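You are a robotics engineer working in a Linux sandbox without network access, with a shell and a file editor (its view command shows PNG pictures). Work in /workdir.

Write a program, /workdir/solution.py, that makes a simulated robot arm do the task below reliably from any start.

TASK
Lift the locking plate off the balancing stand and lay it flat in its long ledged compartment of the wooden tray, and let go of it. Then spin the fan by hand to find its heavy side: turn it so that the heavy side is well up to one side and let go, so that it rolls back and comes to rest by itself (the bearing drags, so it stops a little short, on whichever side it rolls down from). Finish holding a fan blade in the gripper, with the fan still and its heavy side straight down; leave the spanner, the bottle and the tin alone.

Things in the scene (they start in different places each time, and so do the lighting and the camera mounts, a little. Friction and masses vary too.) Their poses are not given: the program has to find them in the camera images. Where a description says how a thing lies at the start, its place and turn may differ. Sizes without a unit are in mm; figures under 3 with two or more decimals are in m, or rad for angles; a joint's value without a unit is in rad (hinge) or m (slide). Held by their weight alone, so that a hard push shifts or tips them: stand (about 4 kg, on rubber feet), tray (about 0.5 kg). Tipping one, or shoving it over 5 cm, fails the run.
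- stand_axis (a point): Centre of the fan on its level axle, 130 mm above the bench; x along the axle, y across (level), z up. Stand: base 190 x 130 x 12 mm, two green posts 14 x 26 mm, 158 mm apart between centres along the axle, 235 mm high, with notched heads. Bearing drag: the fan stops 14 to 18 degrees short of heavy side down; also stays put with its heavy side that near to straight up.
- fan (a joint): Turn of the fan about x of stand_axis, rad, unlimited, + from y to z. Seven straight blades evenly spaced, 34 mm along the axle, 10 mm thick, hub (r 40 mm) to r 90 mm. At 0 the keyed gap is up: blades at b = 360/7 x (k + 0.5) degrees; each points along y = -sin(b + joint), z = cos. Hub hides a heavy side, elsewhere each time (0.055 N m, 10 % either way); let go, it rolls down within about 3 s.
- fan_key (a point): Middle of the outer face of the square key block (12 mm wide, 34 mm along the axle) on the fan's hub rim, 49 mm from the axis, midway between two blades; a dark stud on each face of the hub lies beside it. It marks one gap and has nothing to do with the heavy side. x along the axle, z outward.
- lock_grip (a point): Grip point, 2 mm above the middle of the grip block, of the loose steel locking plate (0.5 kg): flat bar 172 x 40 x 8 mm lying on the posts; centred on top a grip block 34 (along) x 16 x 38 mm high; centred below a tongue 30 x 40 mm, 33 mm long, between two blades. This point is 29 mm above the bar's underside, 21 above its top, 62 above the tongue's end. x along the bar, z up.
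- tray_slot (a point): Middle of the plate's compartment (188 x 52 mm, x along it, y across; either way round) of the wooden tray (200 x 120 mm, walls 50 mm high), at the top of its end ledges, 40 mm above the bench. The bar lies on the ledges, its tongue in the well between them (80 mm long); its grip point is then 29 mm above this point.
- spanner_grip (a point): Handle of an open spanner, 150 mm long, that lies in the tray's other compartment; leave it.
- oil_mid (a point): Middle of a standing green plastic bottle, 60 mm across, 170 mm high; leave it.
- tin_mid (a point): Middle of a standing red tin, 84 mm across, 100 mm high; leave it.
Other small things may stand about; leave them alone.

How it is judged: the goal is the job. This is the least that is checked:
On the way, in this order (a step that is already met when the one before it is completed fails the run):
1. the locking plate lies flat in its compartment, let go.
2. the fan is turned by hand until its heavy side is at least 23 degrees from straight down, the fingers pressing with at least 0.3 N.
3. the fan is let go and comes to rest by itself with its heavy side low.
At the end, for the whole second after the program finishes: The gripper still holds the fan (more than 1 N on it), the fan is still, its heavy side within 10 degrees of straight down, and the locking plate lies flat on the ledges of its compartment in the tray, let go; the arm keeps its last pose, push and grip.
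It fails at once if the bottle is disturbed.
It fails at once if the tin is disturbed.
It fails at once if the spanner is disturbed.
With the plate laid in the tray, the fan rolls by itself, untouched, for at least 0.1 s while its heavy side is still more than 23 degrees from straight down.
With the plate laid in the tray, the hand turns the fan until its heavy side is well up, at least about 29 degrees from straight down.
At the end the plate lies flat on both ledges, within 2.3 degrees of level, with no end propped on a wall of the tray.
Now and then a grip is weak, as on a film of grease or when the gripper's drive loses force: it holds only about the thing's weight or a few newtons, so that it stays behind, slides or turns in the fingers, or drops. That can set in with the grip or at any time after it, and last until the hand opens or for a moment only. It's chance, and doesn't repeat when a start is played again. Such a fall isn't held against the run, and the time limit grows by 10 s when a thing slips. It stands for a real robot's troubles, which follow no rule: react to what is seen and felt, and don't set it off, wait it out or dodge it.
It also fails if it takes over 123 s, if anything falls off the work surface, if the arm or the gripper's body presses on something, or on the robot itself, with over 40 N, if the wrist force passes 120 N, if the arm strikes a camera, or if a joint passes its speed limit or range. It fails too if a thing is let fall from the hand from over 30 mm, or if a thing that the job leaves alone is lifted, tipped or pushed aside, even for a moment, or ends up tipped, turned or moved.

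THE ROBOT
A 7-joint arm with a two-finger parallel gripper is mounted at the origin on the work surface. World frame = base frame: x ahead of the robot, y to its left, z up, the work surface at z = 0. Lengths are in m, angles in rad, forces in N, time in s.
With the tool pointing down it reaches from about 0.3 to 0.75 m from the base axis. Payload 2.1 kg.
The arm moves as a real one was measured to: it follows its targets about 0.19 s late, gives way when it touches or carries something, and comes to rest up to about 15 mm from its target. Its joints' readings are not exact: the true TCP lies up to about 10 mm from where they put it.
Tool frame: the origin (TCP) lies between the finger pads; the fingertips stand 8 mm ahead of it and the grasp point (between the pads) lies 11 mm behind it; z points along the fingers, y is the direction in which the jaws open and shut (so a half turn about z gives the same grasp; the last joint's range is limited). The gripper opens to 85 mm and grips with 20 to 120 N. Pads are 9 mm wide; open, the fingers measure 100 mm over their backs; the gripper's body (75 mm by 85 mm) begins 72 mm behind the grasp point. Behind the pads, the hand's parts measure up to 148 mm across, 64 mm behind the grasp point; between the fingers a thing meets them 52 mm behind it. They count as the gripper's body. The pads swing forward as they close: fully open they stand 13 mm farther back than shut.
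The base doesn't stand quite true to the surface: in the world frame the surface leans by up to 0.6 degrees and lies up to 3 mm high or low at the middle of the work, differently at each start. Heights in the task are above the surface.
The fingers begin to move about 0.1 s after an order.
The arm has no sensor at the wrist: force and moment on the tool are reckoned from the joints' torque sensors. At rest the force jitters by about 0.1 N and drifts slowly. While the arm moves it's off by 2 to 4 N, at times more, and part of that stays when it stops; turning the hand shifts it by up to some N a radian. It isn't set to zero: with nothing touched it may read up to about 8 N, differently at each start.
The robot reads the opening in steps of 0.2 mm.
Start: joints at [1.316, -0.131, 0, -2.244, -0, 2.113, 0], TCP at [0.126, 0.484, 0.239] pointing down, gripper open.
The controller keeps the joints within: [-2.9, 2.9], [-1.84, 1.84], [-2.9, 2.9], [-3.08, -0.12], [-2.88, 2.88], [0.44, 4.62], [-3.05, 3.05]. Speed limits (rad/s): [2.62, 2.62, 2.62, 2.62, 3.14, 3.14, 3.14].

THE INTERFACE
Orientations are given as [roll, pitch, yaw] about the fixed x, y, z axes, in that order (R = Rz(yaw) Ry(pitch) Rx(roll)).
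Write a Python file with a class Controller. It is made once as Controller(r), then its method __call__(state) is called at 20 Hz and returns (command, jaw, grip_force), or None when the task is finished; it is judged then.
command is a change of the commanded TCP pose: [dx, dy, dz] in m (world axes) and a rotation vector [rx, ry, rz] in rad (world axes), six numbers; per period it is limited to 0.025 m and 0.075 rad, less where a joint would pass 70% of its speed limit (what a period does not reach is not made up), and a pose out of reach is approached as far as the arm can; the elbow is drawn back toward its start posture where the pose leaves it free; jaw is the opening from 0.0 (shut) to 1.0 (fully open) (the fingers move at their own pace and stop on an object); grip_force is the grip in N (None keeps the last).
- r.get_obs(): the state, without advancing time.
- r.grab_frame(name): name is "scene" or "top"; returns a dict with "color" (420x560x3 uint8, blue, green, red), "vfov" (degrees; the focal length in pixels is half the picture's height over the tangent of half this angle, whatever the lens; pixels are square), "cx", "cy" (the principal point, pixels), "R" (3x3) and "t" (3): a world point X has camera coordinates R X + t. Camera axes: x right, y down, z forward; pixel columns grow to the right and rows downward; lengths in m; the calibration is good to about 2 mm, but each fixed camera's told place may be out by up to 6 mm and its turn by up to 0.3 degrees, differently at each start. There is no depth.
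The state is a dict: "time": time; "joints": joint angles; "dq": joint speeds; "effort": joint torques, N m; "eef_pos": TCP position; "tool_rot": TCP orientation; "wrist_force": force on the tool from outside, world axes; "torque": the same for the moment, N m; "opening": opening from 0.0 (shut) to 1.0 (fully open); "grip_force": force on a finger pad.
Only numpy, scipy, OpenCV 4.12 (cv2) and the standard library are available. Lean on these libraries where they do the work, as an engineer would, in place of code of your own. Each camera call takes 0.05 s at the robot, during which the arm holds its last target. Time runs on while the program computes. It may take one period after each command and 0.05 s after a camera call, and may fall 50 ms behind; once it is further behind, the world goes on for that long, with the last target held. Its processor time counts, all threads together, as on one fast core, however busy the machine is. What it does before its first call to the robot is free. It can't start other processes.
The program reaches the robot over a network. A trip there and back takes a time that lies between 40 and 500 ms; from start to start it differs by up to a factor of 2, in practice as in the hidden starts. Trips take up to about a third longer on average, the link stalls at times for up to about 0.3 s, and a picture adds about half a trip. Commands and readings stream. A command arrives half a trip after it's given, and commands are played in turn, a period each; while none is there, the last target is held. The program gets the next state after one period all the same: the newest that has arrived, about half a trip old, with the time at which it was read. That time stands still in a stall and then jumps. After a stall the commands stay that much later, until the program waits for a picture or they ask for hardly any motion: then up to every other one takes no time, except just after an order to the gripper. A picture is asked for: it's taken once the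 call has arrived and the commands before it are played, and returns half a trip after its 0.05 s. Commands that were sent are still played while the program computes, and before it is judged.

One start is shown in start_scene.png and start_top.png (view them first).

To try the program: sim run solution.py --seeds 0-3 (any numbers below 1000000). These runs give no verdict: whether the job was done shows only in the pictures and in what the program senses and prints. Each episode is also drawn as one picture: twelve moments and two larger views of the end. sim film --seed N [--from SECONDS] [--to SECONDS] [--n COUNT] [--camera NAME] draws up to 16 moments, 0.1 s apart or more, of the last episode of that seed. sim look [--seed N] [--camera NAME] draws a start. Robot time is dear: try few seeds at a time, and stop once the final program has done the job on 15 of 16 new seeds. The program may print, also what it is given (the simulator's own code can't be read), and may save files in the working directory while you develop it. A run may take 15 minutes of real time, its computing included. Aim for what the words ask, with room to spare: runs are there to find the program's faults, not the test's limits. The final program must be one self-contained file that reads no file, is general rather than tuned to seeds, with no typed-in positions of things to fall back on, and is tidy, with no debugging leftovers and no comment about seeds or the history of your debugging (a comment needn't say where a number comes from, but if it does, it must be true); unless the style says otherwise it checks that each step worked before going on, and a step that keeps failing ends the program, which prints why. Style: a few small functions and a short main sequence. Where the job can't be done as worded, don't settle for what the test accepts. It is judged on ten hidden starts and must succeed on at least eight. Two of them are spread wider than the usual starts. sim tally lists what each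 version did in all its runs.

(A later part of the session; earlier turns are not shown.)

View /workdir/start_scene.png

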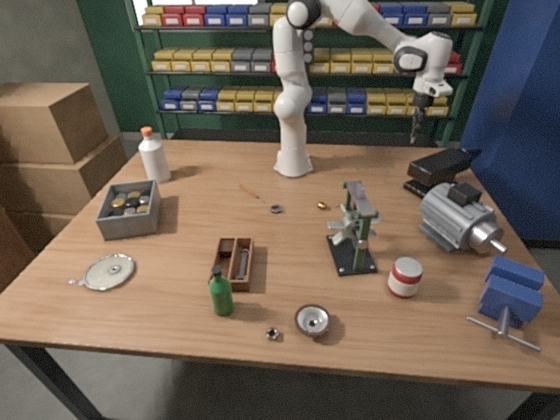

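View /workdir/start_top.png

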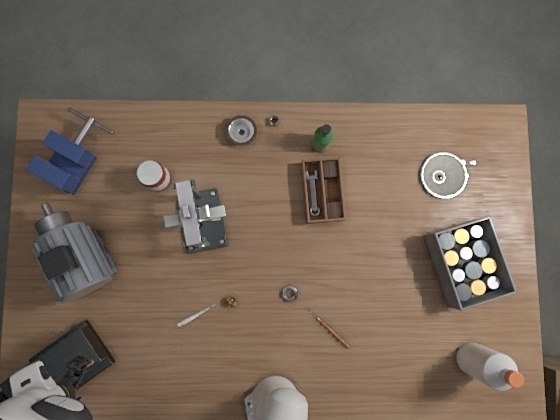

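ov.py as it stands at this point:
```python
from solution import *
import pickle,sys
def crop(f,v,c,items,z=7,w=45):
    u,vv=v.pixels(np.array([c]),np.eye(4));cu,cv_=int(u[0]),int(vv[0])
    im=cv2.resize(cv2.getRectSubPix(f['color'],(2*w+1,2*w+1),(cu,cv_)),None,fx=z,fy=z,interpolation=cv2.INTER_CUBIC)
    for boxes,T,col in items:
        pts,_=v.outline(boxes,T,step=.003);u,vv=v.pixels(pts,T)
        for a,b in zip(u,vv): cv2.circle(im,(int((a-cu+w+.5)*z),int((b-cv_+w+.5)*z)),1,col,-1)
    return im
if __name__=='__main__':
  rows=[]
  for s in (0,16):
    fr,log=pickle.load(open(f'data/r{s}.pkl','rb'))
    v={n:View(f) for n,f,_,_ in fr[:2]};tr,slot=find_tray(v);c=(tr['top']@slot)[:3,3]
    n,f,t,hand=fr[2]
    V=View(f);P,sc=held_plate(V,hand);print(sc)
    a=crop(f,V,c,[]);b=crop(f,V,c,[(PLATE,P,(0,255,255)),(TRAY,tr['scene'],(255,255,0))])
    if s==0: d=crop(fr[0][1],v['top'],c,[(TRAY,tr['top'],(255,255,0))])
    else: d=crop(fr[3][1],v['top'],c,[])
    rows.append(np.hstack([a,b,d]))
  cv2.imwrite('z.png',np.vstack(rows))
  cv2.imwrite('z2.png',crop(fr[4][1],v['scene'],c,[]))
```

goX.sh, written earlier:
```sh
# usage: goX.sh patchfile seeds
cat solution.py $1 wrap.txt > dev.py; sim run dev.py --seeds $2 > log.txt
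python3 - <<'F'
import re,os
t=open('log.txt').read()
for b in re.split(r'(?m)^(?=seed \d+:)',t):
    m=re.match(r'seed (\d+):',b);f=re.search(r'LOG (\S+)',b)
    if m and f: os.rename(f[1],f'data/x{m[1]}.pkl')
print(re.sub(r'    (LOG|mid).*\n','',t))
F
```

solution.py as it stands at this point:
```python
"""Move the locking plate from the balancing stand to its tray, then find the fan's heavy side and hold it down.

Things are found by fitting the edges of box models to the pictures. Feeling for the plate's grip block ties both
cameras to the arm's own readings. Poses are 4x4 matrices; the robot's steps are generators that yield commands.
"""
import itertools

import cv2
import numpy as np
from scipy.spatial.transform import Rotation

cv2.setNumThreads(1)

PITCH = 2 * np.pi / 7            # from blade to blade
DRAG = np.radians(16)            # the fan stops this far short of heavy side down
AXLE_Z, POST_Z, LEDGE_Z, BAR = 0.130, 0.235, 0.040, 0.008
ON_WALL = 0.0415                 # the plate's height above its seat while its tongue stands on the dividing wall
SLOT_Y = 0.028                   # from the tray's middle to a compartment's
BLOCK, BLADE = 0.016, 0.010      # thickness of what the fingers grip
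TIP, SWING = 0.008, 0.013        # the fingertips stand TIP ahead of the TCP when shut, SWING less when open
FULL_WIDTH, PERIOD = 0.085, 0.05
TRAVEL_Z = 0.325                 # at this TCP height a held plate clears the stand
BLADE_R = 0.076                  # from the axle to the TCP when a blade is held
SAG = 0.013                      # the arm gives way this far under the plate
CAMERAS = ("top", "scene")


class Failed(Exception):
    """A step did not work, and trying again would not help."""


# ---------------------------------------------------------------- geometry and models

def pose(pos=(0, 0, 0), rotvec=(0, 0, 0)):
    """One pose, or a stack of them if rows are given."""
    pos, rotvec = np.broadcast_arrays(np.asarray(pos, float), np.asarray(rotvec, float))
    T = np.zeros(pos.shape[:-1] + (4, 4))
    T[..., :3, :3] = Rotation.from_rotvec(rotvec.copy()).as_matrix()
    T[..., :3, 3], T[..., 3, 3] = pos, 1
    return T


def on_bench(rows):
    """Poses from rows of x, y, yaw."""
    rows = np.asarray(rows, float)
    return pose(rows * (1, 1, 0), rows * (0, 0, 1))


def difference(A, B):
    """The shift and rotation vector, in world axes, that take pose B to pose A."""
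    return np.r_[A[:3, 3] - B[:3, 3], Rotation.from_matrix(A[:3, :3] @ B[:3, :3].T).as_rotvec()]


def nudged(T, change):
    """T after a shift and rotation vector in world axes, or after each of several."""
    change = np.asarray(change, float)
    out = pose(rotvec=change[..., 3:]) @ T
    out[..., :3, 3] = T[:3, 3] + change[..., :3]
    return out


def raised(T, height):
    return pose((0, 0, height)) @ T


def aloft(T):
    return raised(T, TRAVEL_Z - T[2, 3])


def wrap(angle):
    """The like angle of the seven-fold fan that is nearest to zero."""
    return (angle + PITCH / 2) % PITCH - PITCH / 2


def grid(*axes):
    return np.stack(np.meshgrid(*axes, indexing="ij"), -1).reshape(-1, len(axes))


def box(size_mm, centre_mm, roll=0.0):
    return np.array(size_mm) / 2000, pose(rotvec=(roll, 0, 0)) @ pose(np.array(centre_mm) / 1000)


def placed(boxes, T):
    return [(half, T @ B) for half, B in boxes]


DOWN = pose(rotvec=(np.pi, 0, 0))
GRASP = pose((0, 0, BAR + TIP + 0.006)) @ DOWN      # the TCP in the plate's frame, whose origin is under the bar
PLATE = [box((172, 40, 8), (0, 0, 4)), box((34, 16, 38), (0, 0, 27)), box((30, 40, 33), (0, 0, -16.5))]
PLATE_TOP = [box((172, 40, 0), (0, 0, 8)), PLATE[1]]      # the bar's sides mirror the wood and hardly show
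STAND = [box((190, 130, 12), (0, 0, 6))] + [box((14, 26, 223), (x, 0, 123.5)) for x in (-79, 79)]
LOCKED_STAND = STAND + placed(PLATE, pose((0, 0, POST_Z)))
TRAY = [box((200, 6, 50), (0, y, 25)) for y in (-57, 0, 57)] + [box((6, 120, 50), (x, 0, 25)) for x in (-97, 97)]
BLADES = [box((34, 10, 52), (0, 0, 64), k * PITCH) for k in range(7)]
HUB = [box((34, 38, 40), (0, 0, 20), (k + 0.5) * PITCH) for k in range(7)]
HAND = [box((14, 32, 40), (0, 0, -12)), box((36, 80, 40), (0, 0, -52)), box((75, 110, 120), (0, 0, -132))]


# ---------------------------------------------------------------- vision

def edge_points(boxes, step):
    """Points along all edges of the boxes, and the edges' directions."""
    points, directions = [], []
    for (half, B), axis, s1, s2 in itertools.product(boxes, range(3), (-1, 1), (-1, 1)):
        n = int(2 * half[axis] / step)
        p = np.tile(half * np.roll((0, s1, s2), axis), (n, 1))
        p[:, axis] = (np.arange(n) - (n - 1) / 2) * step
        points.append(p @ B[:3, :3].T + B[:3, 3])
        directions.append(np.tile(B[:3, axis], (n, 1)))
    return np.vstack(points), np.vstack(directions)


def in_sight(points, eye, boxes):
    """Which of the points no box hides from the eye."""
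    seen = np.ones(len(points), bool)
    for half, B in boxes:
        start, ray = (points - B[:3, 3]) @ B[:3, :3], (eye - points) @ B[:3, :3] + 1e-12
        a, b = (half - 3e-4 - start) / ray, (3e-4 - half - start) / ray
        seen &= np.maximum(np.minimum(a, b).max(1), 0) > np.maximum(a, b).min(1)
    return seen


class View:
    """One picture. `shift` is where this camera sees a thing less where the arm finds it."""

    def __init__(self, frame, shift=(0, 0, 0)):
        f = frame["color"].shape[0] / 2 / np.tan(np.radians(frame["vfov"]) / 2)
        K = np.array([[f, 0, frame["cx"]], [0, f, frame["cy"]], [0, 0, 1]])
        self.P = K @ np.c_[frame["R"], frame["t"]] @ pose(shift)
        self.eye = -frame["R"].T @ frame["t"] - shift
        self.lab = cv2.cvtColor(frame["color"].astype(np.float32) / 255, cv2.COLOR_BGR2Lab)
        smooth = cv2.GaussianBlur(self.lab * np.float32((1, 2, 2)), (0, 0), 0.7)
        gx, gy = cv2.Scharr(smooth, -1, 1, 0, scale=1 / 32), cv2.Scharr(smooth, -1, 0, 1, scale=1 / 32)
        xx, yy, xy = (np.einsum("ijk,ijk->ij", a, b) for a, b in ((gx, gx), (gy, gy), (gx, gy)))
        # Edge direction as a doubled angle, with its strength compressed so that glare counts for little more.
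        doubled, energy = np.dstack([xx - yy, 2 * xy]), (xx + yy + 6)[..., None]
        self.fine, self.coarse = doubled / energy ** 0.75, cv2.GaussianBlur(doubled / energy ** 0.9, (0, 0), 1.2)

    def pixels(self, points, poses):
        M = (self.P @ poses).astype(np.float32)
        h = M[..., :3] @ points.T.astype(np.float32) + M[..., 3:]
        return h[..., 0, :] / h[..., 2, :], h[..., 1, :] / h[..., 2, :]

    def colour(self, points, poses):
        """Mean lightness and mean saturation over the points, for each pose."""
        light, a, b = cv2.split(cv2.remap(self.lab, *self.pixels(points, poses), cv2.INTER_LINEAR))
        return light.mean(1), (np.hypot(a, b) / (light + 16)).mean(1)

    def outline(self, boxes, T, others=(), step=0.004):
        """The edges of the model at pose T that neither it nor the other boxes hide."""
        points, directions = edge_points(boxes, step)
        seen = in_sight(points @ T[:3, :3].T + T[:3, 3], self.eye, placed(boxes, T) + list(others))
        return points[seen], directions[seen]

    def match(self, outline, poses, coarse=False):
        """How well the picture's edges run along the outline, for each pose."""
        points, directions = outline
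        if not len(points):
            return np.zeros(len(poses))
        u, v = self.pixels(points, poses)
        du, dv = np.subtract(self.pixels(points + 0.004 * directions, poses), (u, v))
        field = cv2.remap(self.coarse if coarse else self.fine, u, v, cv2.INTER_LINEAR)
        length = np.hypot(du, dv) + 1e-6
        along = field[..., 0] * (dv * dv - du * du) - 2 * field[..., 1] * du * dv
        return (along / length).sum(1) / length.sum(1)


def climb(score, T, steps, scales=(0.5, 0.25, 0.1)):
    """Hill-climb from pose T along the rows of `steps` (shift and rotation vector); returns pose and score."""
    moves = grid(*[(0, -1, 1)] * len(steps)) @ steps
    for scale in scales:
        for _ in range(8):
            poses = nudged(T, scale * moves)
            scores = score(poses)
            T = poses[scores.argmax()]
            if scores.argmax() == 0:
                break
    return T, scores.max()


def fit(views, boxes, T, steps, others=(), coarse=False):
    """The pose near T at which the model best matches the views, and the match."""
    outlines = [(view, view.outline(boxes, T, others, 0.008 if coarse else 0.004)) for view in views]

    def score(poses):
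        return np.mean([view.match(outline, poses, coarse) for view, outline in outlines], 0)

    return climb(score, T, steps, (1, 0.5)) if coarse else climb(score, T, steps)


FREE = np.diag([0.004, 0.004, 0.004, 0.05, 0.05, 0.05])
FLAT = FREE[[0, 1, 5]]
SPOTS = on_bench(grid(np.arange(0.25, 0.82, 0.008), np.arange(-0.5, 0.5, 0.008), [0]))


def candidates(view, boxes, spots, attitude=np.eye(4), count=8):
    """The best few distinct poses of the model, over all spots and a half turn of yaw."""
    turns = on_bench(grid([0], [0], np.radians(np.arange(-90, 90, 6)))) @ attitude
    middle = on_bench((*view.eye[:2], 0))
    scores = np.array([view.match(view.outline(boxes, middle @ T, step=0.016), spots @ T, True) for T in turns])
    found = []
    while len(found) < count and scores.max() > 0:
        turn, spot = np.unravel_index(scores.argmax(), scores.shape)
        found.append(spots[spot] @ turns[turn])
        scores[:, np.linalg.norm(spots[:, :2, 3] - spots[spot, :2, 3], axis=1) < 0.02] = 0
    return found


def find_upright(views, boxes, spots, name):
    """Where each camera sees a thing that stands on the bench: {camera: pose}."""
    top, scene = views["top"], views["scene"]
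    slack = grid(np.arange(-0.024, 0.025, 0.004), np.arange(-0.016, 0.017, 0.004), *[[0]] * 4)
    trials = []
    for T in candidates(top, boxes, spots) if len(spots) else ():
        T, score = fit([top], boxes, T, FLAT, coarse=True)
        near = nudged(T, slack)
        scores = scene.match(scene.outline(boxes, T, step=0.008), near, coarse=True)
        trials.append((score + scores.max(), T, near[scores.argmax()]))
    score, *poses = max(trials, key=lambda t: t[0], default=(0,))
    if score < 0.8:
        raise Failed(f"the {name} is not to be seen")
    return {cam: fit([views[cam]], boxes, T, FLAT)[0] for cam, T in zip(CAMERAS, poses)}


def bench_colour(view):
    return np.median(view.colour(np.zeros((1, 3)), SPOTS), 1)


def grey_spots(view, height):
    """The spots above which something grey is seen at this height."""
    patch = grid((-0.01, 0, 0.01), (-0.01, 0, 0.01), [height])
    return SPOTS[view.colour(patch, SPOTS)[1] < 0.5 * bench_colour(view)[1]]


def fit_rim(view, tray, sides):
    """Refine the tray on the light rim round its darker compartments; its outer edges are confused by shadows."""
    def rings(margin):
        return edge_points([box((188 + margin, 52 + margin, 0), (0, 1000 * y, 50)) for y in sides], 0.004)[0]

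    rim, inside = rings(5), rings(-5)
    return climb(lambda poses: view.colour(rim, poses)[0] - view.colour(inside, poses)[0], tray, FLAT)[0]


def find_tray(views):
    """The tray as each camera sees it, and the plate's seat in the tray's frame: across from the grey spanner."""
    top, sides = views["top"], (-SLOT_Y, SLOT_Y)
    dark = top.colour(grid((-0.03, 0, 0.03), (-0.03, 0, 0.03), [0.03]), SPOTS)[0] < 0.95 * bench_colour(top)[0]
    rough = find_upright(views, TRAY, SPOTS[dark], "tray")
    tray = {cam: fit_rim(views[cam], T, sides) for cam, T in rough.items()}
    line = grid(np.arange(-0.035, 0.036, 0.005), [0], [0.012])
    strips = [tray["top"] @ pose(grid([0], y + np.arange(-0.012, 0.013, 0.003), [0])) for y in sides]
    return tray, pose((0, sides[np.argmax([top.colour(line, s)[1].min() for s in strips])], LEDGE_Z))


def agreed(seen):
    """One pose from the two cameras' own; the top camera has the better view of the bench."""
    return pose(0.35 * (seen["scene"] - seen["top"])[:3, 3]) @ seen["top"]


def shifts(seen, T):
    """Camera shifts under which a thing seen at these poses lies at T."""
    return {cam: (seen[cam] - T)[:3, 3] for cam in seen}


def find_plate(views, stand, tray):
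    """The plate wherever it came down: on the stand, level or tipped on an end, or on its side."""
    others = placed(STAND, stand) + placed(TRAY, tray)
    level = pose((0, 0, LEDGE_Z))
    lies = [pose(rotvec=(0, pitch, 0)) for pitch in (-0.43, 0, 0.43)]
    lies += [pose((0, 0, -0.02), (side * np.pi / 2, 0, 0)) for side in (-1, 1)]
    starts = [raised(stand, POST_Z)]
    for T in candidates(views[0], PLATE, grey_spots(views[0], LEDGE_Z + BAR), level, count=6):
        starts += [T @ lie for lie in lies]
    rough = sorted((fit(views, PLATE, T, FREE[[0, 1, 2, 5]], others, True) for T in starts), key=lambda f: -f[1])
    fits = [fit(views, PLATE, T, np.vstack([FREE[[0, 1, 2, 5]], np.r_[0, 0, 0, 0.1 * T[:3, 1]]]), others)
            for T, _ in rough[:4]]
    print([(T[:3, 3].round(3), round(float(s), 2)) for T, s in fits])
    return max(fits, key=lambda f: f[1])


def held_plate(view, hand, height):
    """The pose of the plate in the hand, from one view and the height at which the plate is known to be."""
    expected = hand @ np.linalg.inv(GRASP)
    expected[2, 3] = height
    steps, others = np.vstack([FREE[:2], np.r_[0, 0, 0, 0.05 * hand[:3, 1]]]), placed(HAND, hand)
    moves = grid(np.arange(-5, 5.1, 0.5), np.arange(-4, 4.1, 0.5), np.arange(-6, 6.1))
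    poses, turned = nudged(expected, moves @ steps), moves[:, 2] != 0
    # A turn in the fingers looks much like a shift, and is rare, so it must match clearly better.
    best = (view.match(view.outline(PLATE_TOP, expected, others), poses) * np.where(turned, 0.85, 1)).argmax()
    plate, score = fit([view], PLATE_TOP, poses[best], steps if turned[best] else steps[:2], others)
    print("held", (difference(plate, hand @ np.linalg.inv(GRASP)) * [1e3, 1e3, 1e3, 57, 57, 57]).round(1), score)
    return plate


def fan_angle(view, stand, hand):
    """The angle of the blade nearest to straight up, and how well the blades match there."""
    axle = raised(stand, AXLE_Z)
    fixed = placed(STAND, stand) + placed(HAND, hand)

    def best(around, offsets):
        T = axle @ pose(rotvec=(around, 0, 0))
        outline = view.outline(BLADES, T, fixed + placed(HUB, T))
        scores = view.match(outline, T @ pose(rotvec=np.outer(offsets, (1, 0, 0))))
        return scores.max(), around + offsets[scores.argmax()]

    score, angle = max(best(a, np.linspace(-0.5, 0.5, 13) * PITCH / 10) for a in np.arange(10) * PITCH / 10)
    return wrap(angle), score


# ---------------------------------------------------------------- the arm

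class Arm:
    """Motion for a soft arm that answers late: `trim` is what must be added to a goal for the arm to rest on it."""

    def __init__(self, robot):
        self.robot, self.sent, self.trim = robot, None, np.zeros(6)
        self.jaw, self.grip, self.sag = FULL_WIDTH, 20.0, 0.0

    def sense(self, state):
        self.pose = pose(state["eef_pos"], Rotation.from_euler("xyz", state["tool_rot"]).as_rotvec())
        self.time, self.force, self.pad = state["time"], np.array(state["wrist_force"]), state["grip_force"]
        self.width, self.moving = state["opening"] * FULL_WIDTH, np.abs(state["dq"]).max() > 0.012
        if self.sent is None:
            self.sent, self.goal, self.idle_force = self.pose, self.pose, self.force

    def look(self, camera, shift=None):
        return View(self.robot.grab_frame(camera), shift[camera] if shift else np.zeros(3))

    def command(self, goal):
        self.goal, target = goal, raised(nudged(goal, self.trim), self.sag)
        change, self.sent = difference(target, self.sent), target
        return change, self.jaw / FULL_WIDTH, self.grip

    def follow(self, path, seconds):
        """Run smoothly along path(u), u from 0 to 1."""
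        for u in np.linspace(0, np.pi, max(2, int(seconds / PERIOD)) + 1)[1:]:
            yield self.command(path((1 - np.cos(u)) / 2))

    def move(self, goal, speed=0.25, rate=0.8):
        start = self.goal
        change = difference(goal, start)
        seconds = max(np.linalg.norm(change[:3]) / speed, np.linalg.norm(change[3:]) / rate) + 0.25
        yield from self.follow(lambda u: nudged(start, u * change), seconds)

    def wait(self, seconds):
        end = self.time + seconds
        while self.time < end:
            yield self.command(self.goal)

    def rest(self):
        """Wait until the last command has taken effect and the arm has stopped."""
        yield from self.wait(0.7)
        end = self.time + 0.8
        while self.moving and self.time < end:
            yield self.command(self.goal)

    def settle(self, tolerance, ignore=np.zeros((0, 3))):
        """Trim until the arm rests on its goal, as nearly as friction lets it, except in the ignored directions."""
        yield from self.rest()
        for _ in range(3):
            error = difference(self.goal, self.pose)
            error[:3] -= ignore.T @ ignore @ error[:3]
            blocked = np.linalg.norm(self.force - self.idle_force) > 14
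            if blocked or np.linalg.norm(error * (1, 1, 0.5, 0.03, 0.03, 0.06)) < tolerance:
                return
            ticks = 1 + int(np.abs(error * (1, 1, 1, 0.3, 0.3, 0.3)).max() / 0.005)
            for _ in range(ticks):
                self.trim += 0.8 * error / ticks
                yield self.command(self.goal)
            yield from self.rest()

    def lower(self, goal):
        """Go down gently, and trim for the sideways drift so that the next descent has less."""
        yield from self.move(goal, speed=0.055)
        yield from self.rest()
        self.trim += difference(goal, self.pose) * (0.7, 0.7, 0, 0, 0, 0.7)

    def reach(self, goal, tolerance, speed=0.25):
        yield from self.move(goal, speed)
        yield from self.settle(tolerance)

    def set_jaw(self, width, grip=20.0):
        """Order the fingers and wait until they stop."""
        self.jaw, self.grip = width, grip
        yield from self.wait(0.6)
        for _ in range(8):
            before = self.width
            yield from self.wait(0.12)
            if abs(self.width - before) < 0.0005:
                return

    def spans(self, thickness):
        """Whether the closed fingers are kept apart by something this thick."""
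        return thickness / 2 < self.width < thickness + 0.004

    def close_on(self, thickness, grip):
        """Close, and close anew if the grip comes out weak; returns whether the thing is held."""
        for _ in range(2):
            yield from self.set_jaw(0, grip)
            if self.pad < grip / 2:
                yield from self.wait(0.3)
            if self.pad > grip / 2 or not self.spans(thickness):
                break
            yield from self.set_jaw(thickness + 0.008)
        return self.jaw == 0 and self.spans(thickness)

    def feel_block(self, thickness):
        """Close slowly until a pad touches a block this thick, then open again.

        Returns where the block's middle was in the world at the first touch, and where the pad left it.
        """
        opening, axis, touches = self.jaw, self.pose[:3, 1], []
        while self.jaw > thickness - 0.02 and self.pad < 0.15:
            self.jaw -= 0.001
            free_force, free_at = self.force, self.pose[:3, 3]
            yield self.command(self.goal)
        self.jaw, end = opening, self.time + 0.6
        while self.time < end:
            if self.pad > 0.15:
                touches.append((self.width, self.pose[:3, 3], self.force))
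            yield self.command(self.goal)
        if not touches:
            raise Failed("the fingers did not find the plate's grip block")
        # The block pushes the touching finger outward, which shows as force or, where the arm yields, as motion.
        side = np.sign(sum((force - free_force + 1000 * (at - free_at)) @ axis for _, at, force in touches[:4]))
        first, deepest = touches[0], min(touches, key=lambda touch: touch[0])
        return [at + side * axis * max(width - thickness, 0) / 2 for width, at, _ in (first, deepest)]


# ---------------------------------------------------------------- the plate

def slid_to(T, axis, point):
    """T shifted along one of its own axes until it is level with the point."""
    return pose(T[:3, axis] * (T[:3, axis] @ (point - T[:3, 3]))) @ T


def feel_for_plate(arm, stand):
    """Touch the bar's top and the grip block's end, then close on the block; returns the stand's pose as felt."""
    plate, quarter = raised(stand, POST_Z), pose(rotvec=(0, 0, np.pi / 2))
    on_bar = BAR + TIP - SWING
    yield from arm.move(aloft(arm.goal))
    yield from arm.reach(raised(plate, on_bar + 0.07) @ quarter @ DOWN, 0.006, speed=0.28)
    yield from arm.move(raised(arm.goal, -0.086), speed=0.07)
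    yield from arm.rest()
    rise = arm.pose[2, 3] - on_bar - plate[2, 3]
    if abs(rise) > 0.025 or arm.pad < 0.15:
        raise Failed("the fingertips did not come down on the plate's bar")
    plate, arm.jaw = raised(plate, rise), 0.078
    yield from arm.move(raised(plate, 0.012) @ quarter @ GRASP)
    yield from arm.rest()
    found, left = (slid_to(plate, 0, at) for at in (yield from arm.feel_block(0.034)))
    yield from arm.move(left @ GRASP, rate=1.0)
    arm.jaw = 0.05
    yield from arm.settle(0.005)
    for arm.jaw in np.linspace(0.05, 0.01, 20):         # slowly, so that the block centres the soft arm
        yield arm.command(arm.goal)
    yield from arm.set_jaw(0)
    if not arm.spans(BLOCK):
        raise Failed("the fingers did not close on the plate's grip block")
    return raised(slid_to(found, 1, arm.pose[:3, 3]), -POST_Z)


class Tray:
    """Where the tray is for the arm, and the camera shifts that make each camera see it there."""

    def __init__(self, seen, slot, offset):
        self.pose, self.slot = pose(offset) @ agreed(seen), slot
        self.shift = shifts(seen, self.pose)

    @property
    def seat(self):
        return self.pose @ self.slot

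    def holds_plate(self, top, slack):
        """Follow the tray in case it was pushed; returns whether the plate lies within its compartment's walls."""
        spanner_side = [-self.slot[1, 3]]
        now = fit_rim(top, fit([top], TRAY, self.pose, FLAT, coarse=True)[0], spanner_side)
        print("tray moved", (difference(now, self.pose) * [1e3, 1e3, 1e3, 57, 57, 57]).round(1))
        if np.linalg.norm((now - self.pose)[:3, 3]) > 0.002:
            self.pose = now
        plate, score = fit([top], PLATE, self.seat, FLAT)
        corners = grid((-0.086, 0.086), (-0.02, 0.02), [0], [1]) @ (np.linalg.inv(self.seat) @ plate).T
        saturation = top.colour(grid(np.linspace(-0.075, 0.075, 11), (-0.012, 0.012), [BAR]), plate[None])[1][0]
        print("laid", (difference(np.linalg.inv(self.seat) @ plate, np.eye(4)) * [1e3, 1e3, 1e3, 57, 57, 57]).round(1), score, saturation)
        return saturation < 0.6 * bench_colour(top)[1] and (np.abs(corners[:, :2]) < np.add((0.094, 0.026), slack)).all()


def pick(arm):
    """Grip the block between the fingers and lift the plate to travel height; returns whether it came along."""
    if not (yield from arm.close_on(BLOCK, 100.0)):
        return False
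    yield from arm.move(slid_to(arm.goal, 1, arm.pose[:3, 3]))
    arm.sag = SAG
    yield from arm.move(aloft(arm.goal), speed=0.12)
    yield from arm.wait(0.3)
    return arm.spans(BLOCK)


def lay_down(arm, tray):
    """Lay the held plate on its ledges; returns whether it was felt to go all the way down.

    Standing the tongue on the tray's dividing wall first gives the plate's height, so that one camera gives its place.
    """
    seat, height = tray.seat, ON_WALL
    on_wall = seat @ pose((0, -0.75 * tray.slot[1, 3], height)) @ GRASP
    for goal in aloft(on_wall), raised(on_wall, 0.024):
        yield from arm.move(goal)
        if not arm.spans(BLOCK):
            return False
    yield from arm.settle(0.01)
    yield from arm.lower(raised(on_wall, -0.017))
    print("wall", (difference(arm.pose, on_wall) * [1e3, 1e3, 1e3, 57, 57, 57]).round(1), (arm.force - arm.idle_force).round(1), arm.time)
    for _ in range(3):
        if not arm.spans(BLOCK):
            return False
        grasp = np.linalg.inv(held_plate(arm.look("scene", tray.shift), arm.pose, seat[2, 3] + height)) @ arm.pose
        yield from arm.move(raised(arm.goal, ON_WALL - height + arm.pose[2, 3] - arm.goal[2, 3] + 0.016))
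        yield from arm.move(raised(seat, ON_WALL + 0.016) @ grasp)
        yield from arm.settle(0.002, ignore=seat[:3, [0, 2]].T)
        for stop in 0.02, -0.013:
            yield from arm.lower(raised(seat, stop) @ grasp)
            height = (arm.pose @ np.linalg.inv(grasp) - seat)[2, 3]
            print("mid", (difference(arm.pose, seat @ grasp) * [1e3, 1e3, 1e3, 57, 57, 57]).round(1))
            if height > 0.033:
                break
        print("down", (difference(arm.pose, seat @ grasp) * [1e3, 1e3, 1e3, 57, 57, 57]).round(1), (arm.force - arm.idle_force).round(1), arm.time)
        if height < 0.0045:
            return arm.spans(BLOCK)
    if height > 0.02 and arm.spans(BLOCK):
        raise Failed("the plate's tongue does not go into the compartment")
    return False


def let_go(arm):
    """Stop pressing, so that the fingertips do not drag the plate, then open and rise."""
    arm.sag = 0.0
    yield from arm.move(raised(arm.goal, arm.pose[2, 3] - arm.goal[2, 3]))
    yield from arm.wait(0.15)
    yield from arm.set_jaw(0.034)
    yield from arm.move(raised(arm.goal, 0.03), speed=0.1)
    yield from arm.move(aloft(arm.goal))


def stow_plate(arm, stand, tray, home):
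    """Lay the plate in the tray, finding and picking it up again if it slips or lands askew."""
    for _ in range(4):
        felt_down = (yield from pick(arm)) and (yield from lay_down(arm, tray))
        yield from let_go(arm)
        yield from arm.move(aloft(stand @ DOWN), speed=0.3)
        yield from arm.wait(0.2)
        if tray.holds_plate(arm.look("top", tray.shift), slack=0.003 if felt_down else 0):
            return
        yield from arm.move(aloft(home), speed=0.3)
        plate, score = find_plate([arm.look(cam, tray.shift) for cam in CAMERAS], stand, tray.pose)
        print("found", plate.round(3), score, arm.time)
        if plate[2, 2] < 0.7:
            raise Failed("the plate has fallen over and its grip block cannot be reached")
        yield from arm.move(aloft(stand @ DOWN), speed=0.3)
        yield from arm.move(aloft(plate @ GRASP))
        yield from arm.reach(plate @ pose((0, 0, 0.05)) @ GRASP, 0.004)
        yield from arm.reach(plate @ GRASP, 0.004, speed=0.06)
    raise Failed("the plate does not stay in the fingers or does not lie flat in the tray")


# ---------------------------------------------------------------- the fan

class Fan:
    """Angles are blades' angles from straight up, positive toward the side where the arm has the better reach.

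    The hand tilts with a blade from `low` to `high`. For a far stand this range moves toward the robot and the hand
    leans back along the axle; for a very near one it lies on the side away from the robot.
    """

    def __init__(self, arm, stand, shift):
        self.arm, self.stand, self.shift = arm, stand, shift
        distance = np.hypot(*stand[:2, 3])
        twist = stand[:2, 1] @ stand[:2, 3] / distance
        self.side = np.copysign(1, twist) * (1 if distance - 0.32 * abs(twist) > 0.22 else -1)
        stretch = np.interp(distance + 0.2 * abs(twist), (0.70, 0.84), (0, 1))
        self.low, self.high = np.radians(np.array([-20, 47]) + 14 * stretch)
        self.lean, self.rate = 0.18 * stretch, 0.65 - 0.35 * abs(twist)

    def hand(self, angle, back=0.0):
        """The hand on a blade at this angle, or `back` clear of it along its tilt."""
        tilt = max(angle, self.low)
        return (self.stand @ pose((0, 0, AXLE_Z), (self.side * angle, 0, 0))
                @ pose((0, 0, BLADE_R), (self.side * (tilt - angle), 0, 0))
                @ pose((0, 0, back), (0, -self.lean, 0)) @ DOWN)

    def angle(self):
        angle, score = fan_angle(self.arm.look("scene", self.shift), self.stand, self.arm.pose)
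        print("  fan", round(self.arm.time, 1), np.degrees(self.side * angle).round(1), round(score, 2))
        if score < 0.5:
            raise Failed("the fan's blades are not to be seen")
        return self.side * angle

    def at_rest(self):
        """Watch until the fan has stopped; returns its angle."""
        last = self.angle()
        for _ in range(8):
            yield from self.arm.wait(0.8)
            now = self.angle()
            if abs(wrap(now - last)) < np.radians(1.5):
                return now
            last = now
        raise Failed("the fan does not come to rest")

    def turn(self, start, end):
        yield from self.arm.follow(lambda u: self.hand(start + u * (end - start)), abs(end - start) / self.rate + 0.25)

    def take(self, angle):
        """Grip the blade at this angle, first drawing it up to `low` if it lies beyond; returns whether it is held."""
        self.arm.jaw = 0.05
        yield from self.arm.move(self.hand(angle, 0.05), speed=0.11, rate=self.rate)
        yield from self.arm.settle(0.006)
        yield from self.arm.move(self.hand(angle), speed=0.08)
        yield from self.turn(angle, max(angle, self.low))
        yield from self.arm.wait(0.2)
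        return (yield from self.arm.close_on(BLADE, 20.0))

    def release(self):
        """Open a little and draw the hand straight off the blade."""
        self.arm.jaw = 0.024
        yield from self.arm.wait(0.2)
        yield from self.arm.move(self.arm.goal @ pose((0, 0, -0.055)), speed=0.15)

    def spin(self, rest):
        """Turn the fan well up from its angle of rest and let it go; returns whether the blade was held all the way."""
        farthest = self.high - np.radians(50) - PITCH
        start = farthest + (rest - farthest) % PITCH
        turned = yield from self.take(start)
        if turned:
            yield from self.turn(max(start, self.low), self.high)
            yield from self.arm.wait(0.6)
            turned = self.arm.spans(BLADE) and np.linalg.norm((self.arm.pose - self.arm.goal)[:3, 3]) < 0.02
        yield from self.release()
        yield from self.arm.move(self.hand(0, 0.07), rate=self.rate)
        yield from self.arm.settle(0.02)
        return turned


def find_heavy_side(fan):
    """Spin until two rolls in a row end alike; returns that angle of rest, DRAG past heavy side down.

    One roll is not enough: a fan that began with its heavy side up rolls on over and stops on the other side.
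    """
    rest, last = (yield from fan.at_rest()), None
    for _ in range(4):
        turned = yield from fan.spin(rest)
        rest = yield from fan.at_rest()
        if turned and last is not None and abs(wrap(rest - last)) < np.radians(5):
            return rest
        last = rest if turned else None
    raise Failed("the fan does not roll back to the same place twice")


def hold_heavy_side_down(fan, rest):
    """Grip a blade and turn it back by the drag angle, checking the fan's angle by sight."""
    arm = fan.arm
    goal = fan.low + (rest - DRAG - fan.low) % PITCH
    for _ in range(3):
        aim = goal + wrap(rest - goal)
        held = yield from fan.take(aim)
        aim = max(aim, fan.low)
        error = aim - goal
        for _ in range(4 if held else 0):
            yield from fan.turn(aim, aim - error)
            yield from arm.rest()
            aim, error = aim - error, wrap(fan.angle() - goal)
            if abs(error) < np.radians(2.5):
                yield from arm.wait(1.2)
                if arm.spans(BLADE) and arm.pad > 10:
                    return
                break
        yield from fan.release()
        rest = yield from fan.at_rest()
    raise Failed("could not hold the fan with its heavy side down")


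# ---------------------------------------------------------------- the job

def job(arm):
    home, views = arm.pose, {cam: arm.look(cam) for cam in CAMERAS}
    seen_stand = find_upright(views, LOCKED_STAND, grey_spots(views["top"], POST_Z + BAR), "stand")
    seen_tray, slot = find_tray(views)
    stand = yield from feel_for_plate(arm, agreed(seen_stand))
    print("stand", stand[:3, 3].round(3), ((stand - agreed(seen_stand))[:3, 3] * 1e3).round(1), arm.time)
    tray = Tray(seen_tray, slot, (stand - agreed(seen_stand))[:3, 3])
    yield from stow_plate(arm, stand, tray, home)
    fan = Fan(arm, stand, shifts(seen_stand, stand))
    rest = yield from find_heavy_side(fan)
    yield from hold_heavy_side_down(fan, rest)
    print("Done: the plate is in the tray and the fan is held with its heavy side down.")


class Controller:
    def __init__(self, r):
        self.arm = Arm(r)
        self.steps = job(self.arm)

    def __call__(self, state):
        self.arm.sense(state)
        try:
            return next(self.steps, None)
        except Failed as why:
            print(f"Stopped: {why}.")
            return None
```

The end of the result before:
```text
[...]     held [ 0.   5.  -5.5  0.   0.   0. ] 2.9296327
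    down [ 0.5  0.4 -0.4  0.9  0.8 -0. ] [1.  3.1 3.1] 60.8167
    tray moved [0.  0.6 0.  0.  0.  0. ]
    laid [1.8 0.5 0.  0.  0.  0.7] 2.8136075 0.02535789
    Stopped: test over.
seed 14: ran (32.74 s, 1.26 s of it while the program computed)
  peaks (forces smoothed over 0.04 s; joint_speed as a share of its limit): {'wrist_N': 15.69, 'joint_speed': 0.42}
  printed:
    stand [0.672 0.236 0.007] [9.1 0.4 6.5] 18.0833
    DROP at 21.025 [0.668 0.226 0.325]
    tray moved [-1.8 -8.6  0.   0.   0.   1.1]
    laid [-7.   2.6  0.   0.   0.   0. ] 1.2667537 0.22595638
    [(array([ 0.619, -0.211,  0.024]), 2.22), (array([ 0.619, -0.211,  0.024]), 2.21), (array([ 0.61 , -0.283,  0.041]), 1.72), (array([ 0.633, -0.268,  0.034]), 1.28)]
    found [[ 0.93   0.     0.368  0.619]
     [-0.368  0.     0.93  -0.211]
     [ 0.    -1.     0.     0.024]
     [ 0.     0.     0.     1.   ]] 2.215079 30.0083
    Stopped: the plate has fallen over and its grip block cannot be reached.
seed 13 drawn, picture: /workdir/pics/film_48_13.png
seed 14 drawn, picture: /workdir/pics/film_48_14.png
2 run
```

```bash
cd /workdir; python3 - <<'E'
t=open('solution.py').read()
def between(a,b,new):
    global t
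    i=t.index(a);j=t.index(b,i);t=t[:i]+new+t[j:]
def rep(a,b):
    global t
    assert a in t,a; t=t.replace(a,b)
between('def find_plate','def held_plate','''def greyness(top, plate):
    """About 1 if the bar at this pose is seen as bare steel all over, about 0 if as wood."""
    bar = grid(np.linspace(-0.075, 0.075, 11), (-0.014, 0.014), [BAR / 2])
    return 1 - top.colour(bar, plate[None])[1][0] / bench_colour(top)[1]


def fit_plate(views, starts, others):
    """The best pose of a loose plate near any of the starts, and its match; views are top, then scene."""
    def refined(T, coarse):
        steps = np.vstack([FREE[[0, 1, 2, 5]], np.r_[0, 0, 0, 0.1 * T[:3, 1]]])
        T, score = fit(views, PLATE, T, steps[:4] if coarse else steps, others, coarse)
        return T, score * greyness(views[0], T)

    rough = sorted((refined(T, True) for T in starts), key=lambda found: -found[1])
    return max((refined(T, False) for T, _ in rough[:4]), key=lambda found: found[1], default=(None, 0))


def fallen_poses(top):
    """Where a dropped plate may lie: level, tipped on an end or on its side, low down or on top of the tray."""
    lies = [pose((0, 0, z), (0, pitch, 0)) for z in (0, 0.035) for pitch in (-0.43, 0, 0.43)]
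    lies += [pose((0, 0, -0.02), (roll, 0, 0)) for roll in (-np.pi / 2, np.pi / 2)]
    level = candidates(top, PLATE, grey_spots(top, LEDGE_Z + BAR), pose((0, 0, LEDGE_Z)), count=16)
    return [T @ lie for T in sorted(level, key=lambda T: -greyness(top, T))[:4] for lie in lies]


''')
open('solution.py','w').write(t)
E
cat > t8.py <<'E'
from ov import *
import time
cols=[]
for s in map(int,sys.argv[1:]):
    fr,log=pickle.load(open(f'data/x{s}.pkl','rb'))
    v={n:View(f) for n,f,_,_ in fr[:2]};tr,slot=find_tray(v);st=find_upright(v,LOCKED_STAND,grey_spots(v['top'],.243),'s')
    i=next(i for i in range(2,len(fr)-1) if fr[i][0]=='top' and fr[i+1][0]=='scene' and fr[i-1][0]=='top');F=[fr[i][1],fr[i+1][1]]
    t0=time.process_time();oth=placed(STAND,agreed(st))+placed(TRAY,agreed(tr))
    va=[View(f,shifts(st,agreed(st))[c]) for f,c in zip(F,CAMERAS)];vb=[View(f,shifts(tr,agreed(tr))[c]) for f,c in zip(F,CAMERAS)]
    a=fit_plate(va,[raised(agreed(st),POST_Z)],oth);b=fit_plate(vb,fallen_poses(vb[0]),oth)
    (T,sc),V=max((a,va),(b,vb),key=lambda k:k[0][1])
    print(s,round(a[1],2),round(b[1],2),T[:3,3].round(3),T[2,:3].round(2),round(greyness(V[0],T),2),round(time.process_time()-t0,2))
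    cols.append(np.vstack([crop(f,w,T[:3,3],it,z=4,w=42) for f,w in zip(F,V) for it in([],[(PLATE,T,(0,255,255))])]))
cv2.imwrite('z.png',np.hstack(cols))
E
python3 t8.py 6 9 10 12 13 14
```

View /workdir/z.png

```text
6 0.75 0.92 [0.597 0.07  0.096] [-0.35 -0.    0.94] 0.95 0.5
9 0.84 2.17 [ 0.534 -0.224  0.082] [0. 0. 1.] 0.96 0.48
10 1.42 1.09 [0.572 0.155 0.236] [-0.02 -0.    1.  ] 0.86 0.5
12 1.56 1.27 [0.616 0.236 0.232] [0.02 0.   1.  ] 0.91 0.5
13 0.73 1.59 [0.597 0.026 0.038] [-0.46  0.    0.89] 0.77 0.52
14 0.39 0.83 [0.677 0.254 0.068] [0.01 0.   1.  ] 0.89 0.48
```

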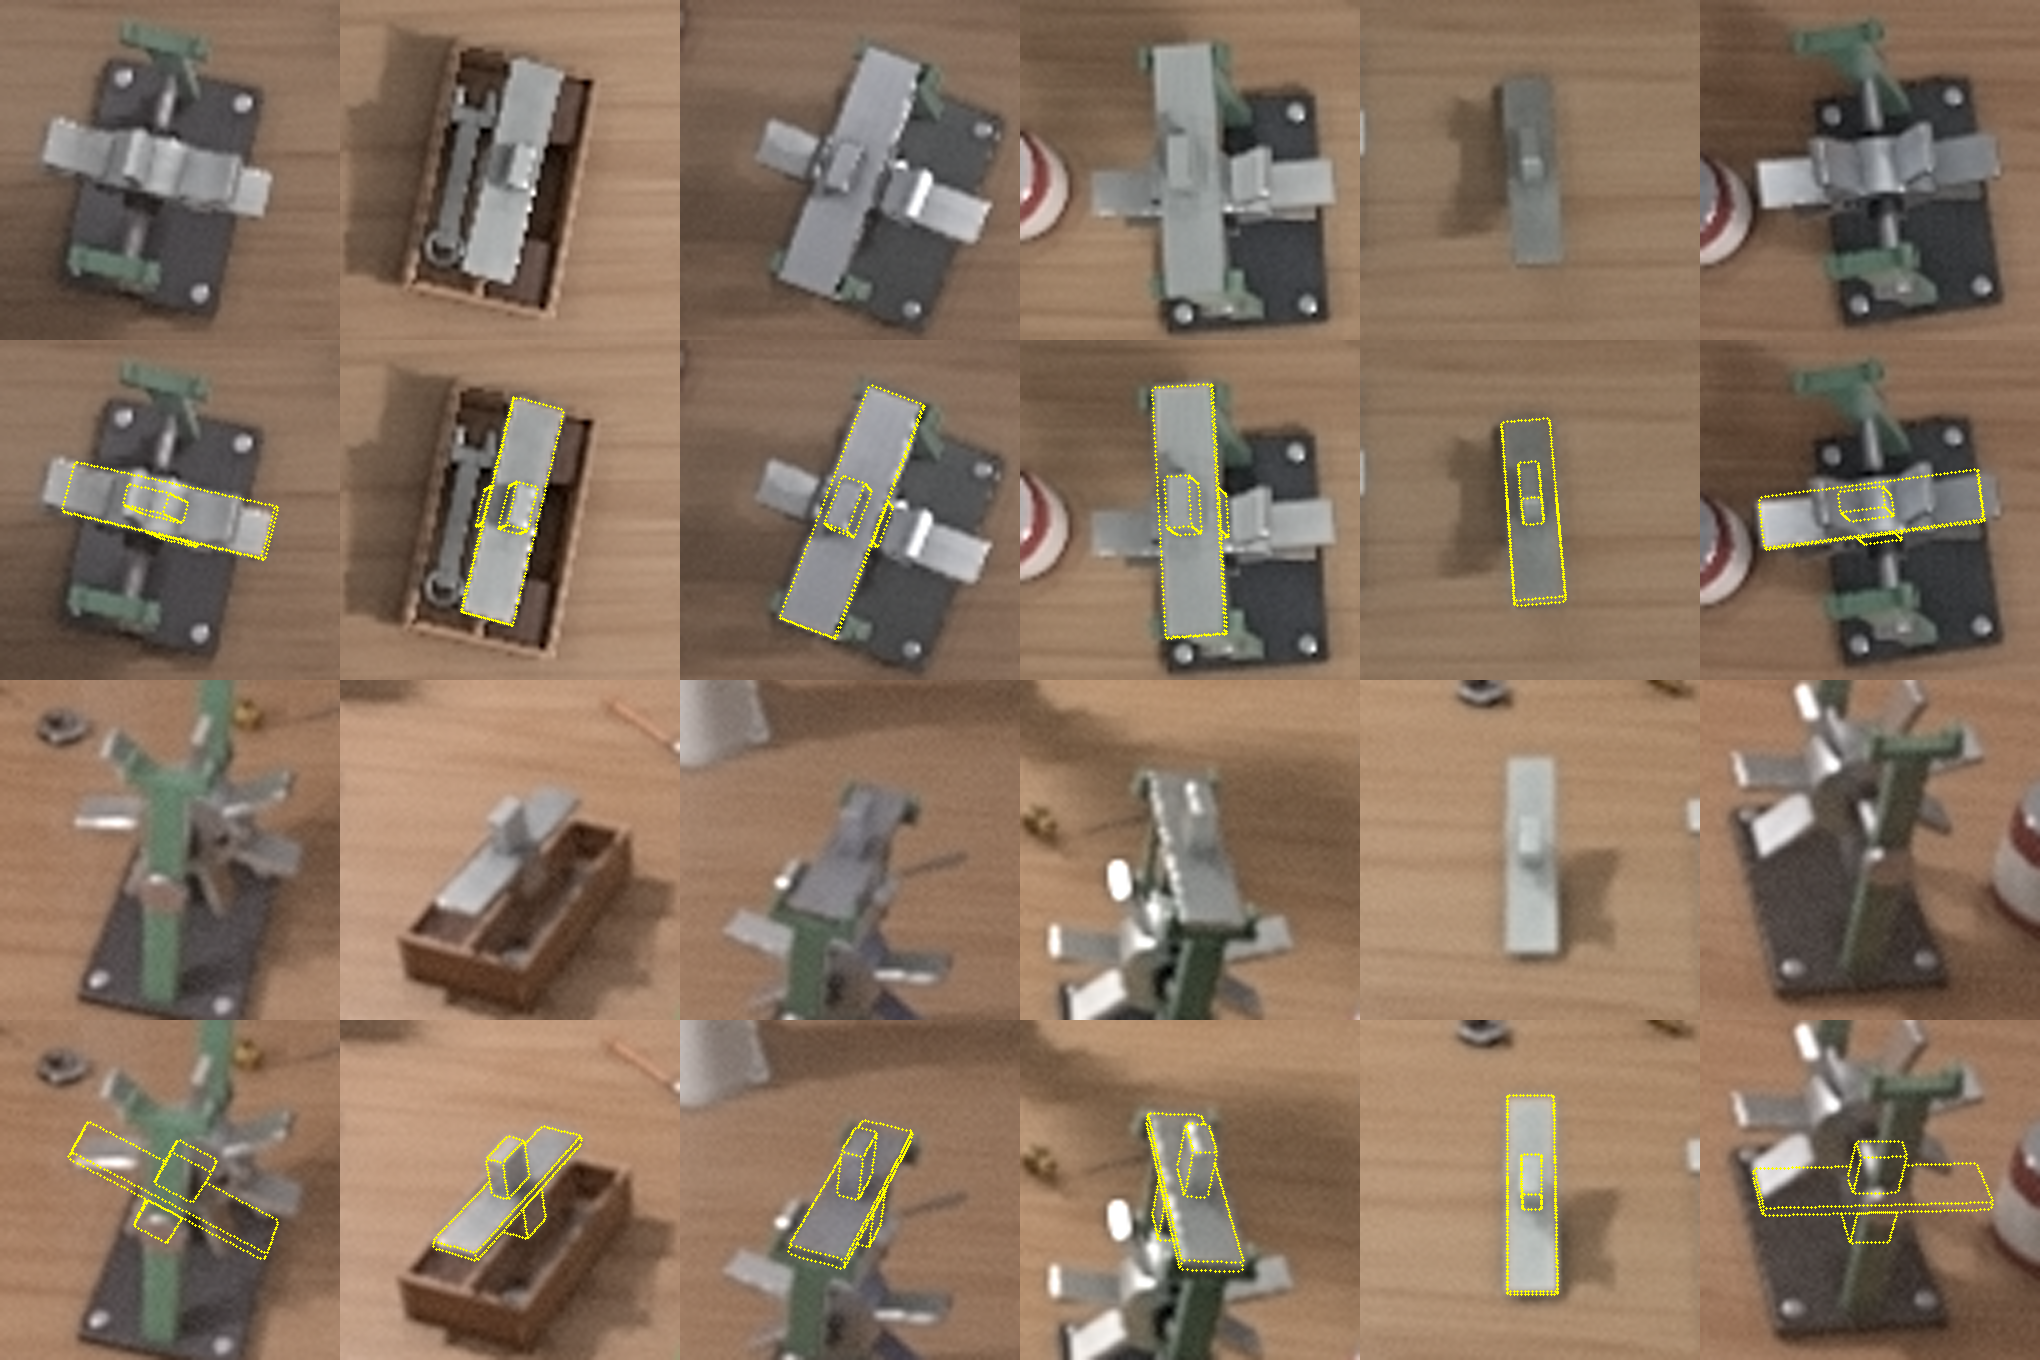

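```bash
cd /workdir; python3 - <<'E'
t=open('solution.py').read()
def between(a,b,new):
    global t
    i=t.index(a);j=t.index(b,i);t=t[:i]+new+t[j:]
def rep(a,b):
    global t
    assert a in t,a; t=t.replace(a,b)
between('def fallen_poses','def held_plate','''def fallen_poses(top, stand):
    """Where a dropped plate may lie: level or tipped on an end, low down or on top of the tray."""
    spots = grey_spots(top, LEDGE_Z + BAR)
    spots = spots[np.linalg.norm((spots - stand)[:, :2, 3], axis=1) > 0.1]       # from above the fan looks like it
    level = candidates(top, PLATE, spots, pose((0, 0, LEDGE_Z)), count=16)
    lies = [pose((0, 0, z), (0, pitch, 0)) for z in (0, 0.035) for pitch in (-0.43, 0, 0.43)]
    return [T @ lie for T in sorted(level, key=lambda T: -greyness(top, T))[:4] for lie in lies]


''')
between('class Tray','def pick','''class Place:
    """A thing's pose for the arm, and how far off each camera sees it, which holds for all that is near it."""

    def __init__(self, seen, true_pose):
        self.pose, self.shift = true_pose, {cam: (seen[cam] - true_pose)[:3, 3] for cam in seen}

    def view(self, frame, camera):
        return View(frame, self.shift[camera])


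def is_seated(top, tray, slot, slack):
    """Follow the tray in case it was pushed; returns whether the plate lies within its compartment's walls."""
    now = fit_rim(top, fit([top], TRAY, tray.pose, FLAT, coarse=True)[0], [-slot[1, 3]])
    print("tray moved", (difference(now, tray.pose) * [1e3, 1e3, 1e3, 57, 57, 57]).round(1))
    if np.linalg.norm((now - tray.pose)[:3, 3]) > 0.002:
        tray.pose = now
    seat = tray.pose @ slot
    plate, score = fit([top], PLATE, seat, FLAT)
    corners = grid((-0.086, 0.086), (-0.02, 0.02), [0], [1]) @ (np.linalg.inv(seat) @ plate).T
    print("laid", (difference(np.linalg.inv(seat) @ plate, np.eye(4)) * [1e3, 1e3, 1e3, 57, 57, 57]).round(1), score, greyness(top, plate))
    inside = (np.abs(corners[:, :2]) < np.add((0.094, 0.026), slack)).all()
    return inside and score > 1.5 and greyness(top, plate) > 0.65


def find_plate(arm, stand, tray):
    """Look for the loose plate on the stand, on the tray and on the bench."""
    frames = {cam: arm.robot.grab_frame(cam) for cam in CAMERAS}
    at_stand, at_tray = ([View(frames[cam], place.shift[cam]) for cam in CAMERAS] for place in (stand, tray))
    others = placed(STAND, stand.pose) + placed(TRAY, tray.pose)
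    plate, score = max(fit_plate(at_stand, [raised(stand.pose, POST_Z)], others),
                       fit_plate(at_tray, fallen_poses(at_tray[0], stand.pose), others), key=lambda found: found[1])
    print("found", plate[:3, 3].round(3), plate[2, :3].round(2), score, arm.time)
    if score < 0.9 or plate[2, 2] < 0.75:
        raise Failed("the plate slipped and is not to be seen lying with its grip block up")
    return plate


''')
rep('''
    def view(self, frame, camera):
        return View(frame, self.shift[camera])
''','')
between('def shifts','def greyness','')
rep('''    def look(self, camera, shift=None):
        return View(self.robot.grab_frame(camera), shift[camera] if shift else np.zeros(3))''','''    def look(self, camera, place):
        return View(self.robot.grab_frame(camera), place.shift[camera])''')
rep("def lay_down(arm, tray):","def lay_down(arm, tray, slot):")
rep("seat, height = tray.seat, ON_WALL","seat, height = tray.pose @ slot, ON_WALL")
between("    on_wall = seat @","    yield from arm.lower(raised(on_wall",'''    on_wall = seat @ pose((0, -0.65 * slot[1, 3], height)) @ GRASP
    for step in arm.move(aloft(on_wall)), arm.reach(raised(on_wall, 0.024), 0.01):
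        yield from step
        if not arm.spans(BLOCK):
            return False
''')
rep('arm.look("scene", tray.shift)','arm.look("scene", tray)')
rep('''            if height > 0.033:''','''            if height > 0.033 or not arm.spans(BLOCK):''')
between('def stow_plate','# ---------------------------------------------------------------- the fan','''def stow_plate(arm, stand, tray, slot, home):
    """Lay the plate in the tray, finding and picking it up again if it slips or lands askew."""
    over_stand = aloft(stand.pose @ DOWN)
    for retries in 2, 1, 0:
        felt_down = (yield from pick(arm)) and (yield from lay_down(arm, tray, slot))
        yield from let_go(arm)
        yield from arm.move(over_stand, speed=0.3)
        yield from arm.wait(0.2)
        if is_seated(arm.look("top", tray), tray, slot, slack=0.003 if felt_down else 0):
            return
        if not retries:
            raise Failed("the plate does not stay in the fingers or does not lie flat in the tray")
        yield from arm.move(aloft(home), speed=0.3)
        grasp = find_plate(arm, stand, tray) @ GRASP
        arm.jaw = 0.04
        yield from arm.move(over_stand, speed=0.3)
        yield from arm.move(aloft(grasp))
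        yield from arm.reach(grasp @ pose((0, 0, -0.05)), 0.005)
        yield from arm.reach(grasp, 0.005, speed=0.06)


''')
rep('''    def __init__(self, arm, stand, shift):
        self.arm, self.stand, self.shift = arm, stand, shift
        distance = np.hypot(*stand[:2, 3])
        twist = stand[:2, 1] @ stand[:2, 3] / distance''','''    def __init__(self, arm, stand):
        self.arm, self.stand = arm, stand
        distance = np.hypot(*stand.pose[:2, 3])
        twist = stand.pose[:2, 1] @ stand.pose[:2, 3] / distance''')
rep("(self.stand @ pose((0, 0, AXLE_Z)","(self.stand.pose @ pose((0, 0, AXLE_Z)")
rep('self.arm.look("scene", self.shift), self.stand,','self.arm.look("scene", self.stand), self.stand.pose,')
between('def job(arm)','    rest = yield from find_heavy','''def job(arm):
    home, views = arm.pose, {cam: View(arm.robot.grab_frame(cam)) for cam in CAMERAS}
    seen_stand = find_upright(views, LOCKED_STAND, grey_spots(views["top"], POST_Z + BAR), "stand")
    seen_tray, slot = find_tray(views)
    stand = Place(seen_stand, (yield from feel_for_plate(arm, agreed(seen_stand))))
    print("stand", stand.pose[:3, 3].round(3), ((stand.pose - agreed(seen_stand))[:3, 3] * 1e3).round(1), arm.time)
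    tray = Place(seen_tray, corrected(agreed(seen_tray), agreed(seen_stand), stand.pose))
    yield from stow_plate(arm, stand, tray, slot, home)
    fan = Fan(arm, stand)
''')
rep('''def greyness(''','''def corrected(T, seen, felt):
    """T with the offset between a seen and a felt pose, which is mostly the arm's own and so turns with its base."""
    turn = np.arctan2(T[1, 3], T[0, 3]) - np.arctan2(seen[1, 3], seen[0, 3])
    return pose(Rotation.from_euler("z", turn).apply((felt - seen)[:3, 3])) @ T


def greyness(''')
open('solution.py','w').write(t)
k=open('t8.py').read().replace("fallen_poses(vb[0])","fallen_poses(vb[0],agreed(st))").replace("shifts(st,agreed(st))","Place(st,agreed(st)).shift").replace("shifts(tr,agreed(tr))","Place(tr,agreed(tr)).shift")
open('t8.py','w').write(k)
E
python3 t8.py 6 9 10 12 13 14
(cat pB.txt; echo 'COND = lambda s: s.pose[2,3] < 0.15') > p1.txt; bash goX.sh p1.txt 6,15
(cat pB.txt; echo 'COND = lambda s: s.pose[2,3] > 0.28') > p1.txt; bash goX.sh p1.txt 10,12
```

```text
6 0.75 0.72 [0.589 0.094 0.226] [ 0.06 -0.    1.  ] 0.8 0.5
9 0.84 2.17 [ 0.534 -0.224  0.082] [0. 0. 1.] 0.96 0.43
10 1.42 0.99 [0.572 0.155 0.236] [-0.02 -0.    1.  ] 0.86 0.47
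12 1.56 1.22 [0.616 0.236 0.232] [0.02 0.   1.  ] 0.91 0.47
13 0.73 1.59 [0.597 0.026 0.038] [-0.46  0.    0.89] 0.77 0.49
14 0.39 1.14 [ 0.433 -0.512  0.113] [-0.13 -0.02  0.99] 0.7 0.51
seed 6: ran (36.68 s, 1.23 s of it while the program computed)
  peaks (forces smoothed over 0.04 s; joint_speed as a share of its limit): {'wrist_N': 19.43, 'joint_speed': 0.41}
  printed:
    stand [0.606 0.085 0.008] [11.2  1.   7.9] 18.2333
    DROP at 25.5833 [ 0.653 -0.287  0.146]
    tray moved [-0.6 -0.6  0.   0.   0.  -0. ]
    laid [-6.8  2.9  0.   0.   0.   0.7] 1.5984244 0.3987977
    found [0.6   0.095 0.234] [ 0.06 -0.    1.  ] 0.74748224 33.8667
    Stopped: the plate slipped and is not to be seen lying with its grip block up.
seed 15: ran (35.67 s, 1.36 s of it while the program computed)
  peaks (forces smoothed over 0.04 s; joint_speed as a share of its limit): {'wrist_N': 14.55, 'joint_speed': 0.43}
  printed:
    stand [0.517 0.232 0.005] [7.1 1.  5.1] 19.2667
    DROP at 24.825 [ 0.63  -0.267  0.15 ]
    tray moved [1.  2.4 0.  0.  0.  0.3]
    laid [ 1.7  2.2  0.   0.   0.  -0.3] 1.1631047 -0.08874726
    found [ 0.679 -0.512 -0.02 ] [ 0.35 -0.03  0.94] 0.4224968 33.075
    Stopped: the plate slipped and is not to be seen lying with its grip block up.
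seed 6 drawn, picture: /workdir/pics/film_50_6.png
seed 15 drawn, picture: /workdir/pics/film_50_15.png
2 run

seed 10: ran (61.33 s, 1.25 s of it while the program computed)
  peaks (forces smoothed over 0.04 s; joint_speed as a share of its limit): {'wrist_N': 19.51, 'joint_speed': 0.42}
  printed:
    stand [0.582 0.152 0.007] [ 8.3 -1.8  7.4] 18.125
    DROP at 20.175 [0.577 0.155 0.282]
    tray moved [0.  0.4 0.  0.  0.  0. ]
    laid [-6.3  2.9  0.   0.   0.   0. ] 1.5437232 -0.08786619
    found [0.582 0.153 0.243] [-0.01 -0.    1.  ] 1.4483645 29.6583
    wall [ 1.6  8.8  4.3  1.7  0.5 -1. ] [-1.6  2.7  5.2] 48.1417
    held [-6.  -0.4 -4.4  0.   0.   0. ] 1.9972491
    down [-0.4  0.1 -0.7  0.7  1.  -0.1] [-0.4  1.6 -1.8] 54.2917
    tray moved [0.  0.4 0.  0.  0.  0. ]
    laid [0.1 0.6 0.  0.  0.  0. ] 2.9768102 0.87975276
    Stopped: test over.
seed 12: ran (60.12 s, 1.23 s of it while the program computed)
  peaks (forces smoothed over 0.04 s; joint_speed as a share of its limit): {'wrist_N': 16.55, 'joint_speed': 0.42}
  printed:
    stand [0.621 0.235 0.007] [ 3.6 -0.5  7.3] 18.0833
    DROP at 19.9583 [0.618 0.236 0.283]
    tray moved [-0.6  0.4  0.   0.   0.   0. ]
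    laid [4.7 2.9 0.  0.  0.  0. ] 1.3183279 -0.10567546
    found [0.623 0.237 0.24 ] [0.01 0.   1.  ] 1.6771996 29.5667
    wall [-3.   2.1 -1.   0.6  0.8 -0.6] [-3.5  2.1  5.2] 46.3917
    held [1.  5.6 1.  0.  0.  0. ] 3.010178
    down [ 1.4 -1.2 -0.7  0.4  0.8  0.1] [-3.1  2.4 -0.7] 52.9833
    tray moved [-0.6  0.6  0.   0.   0.   0. ]
    laid [-1.5 -2.4  0.   0.   0.  -1. ] 2.841966 0.9238167
    Stopped: test over.
seed 10 drawn, picture: /workdir/pics/film_52_10.png
seed 12 drawn, picture: /workdir/pics/film_52_12.png
2 run
```

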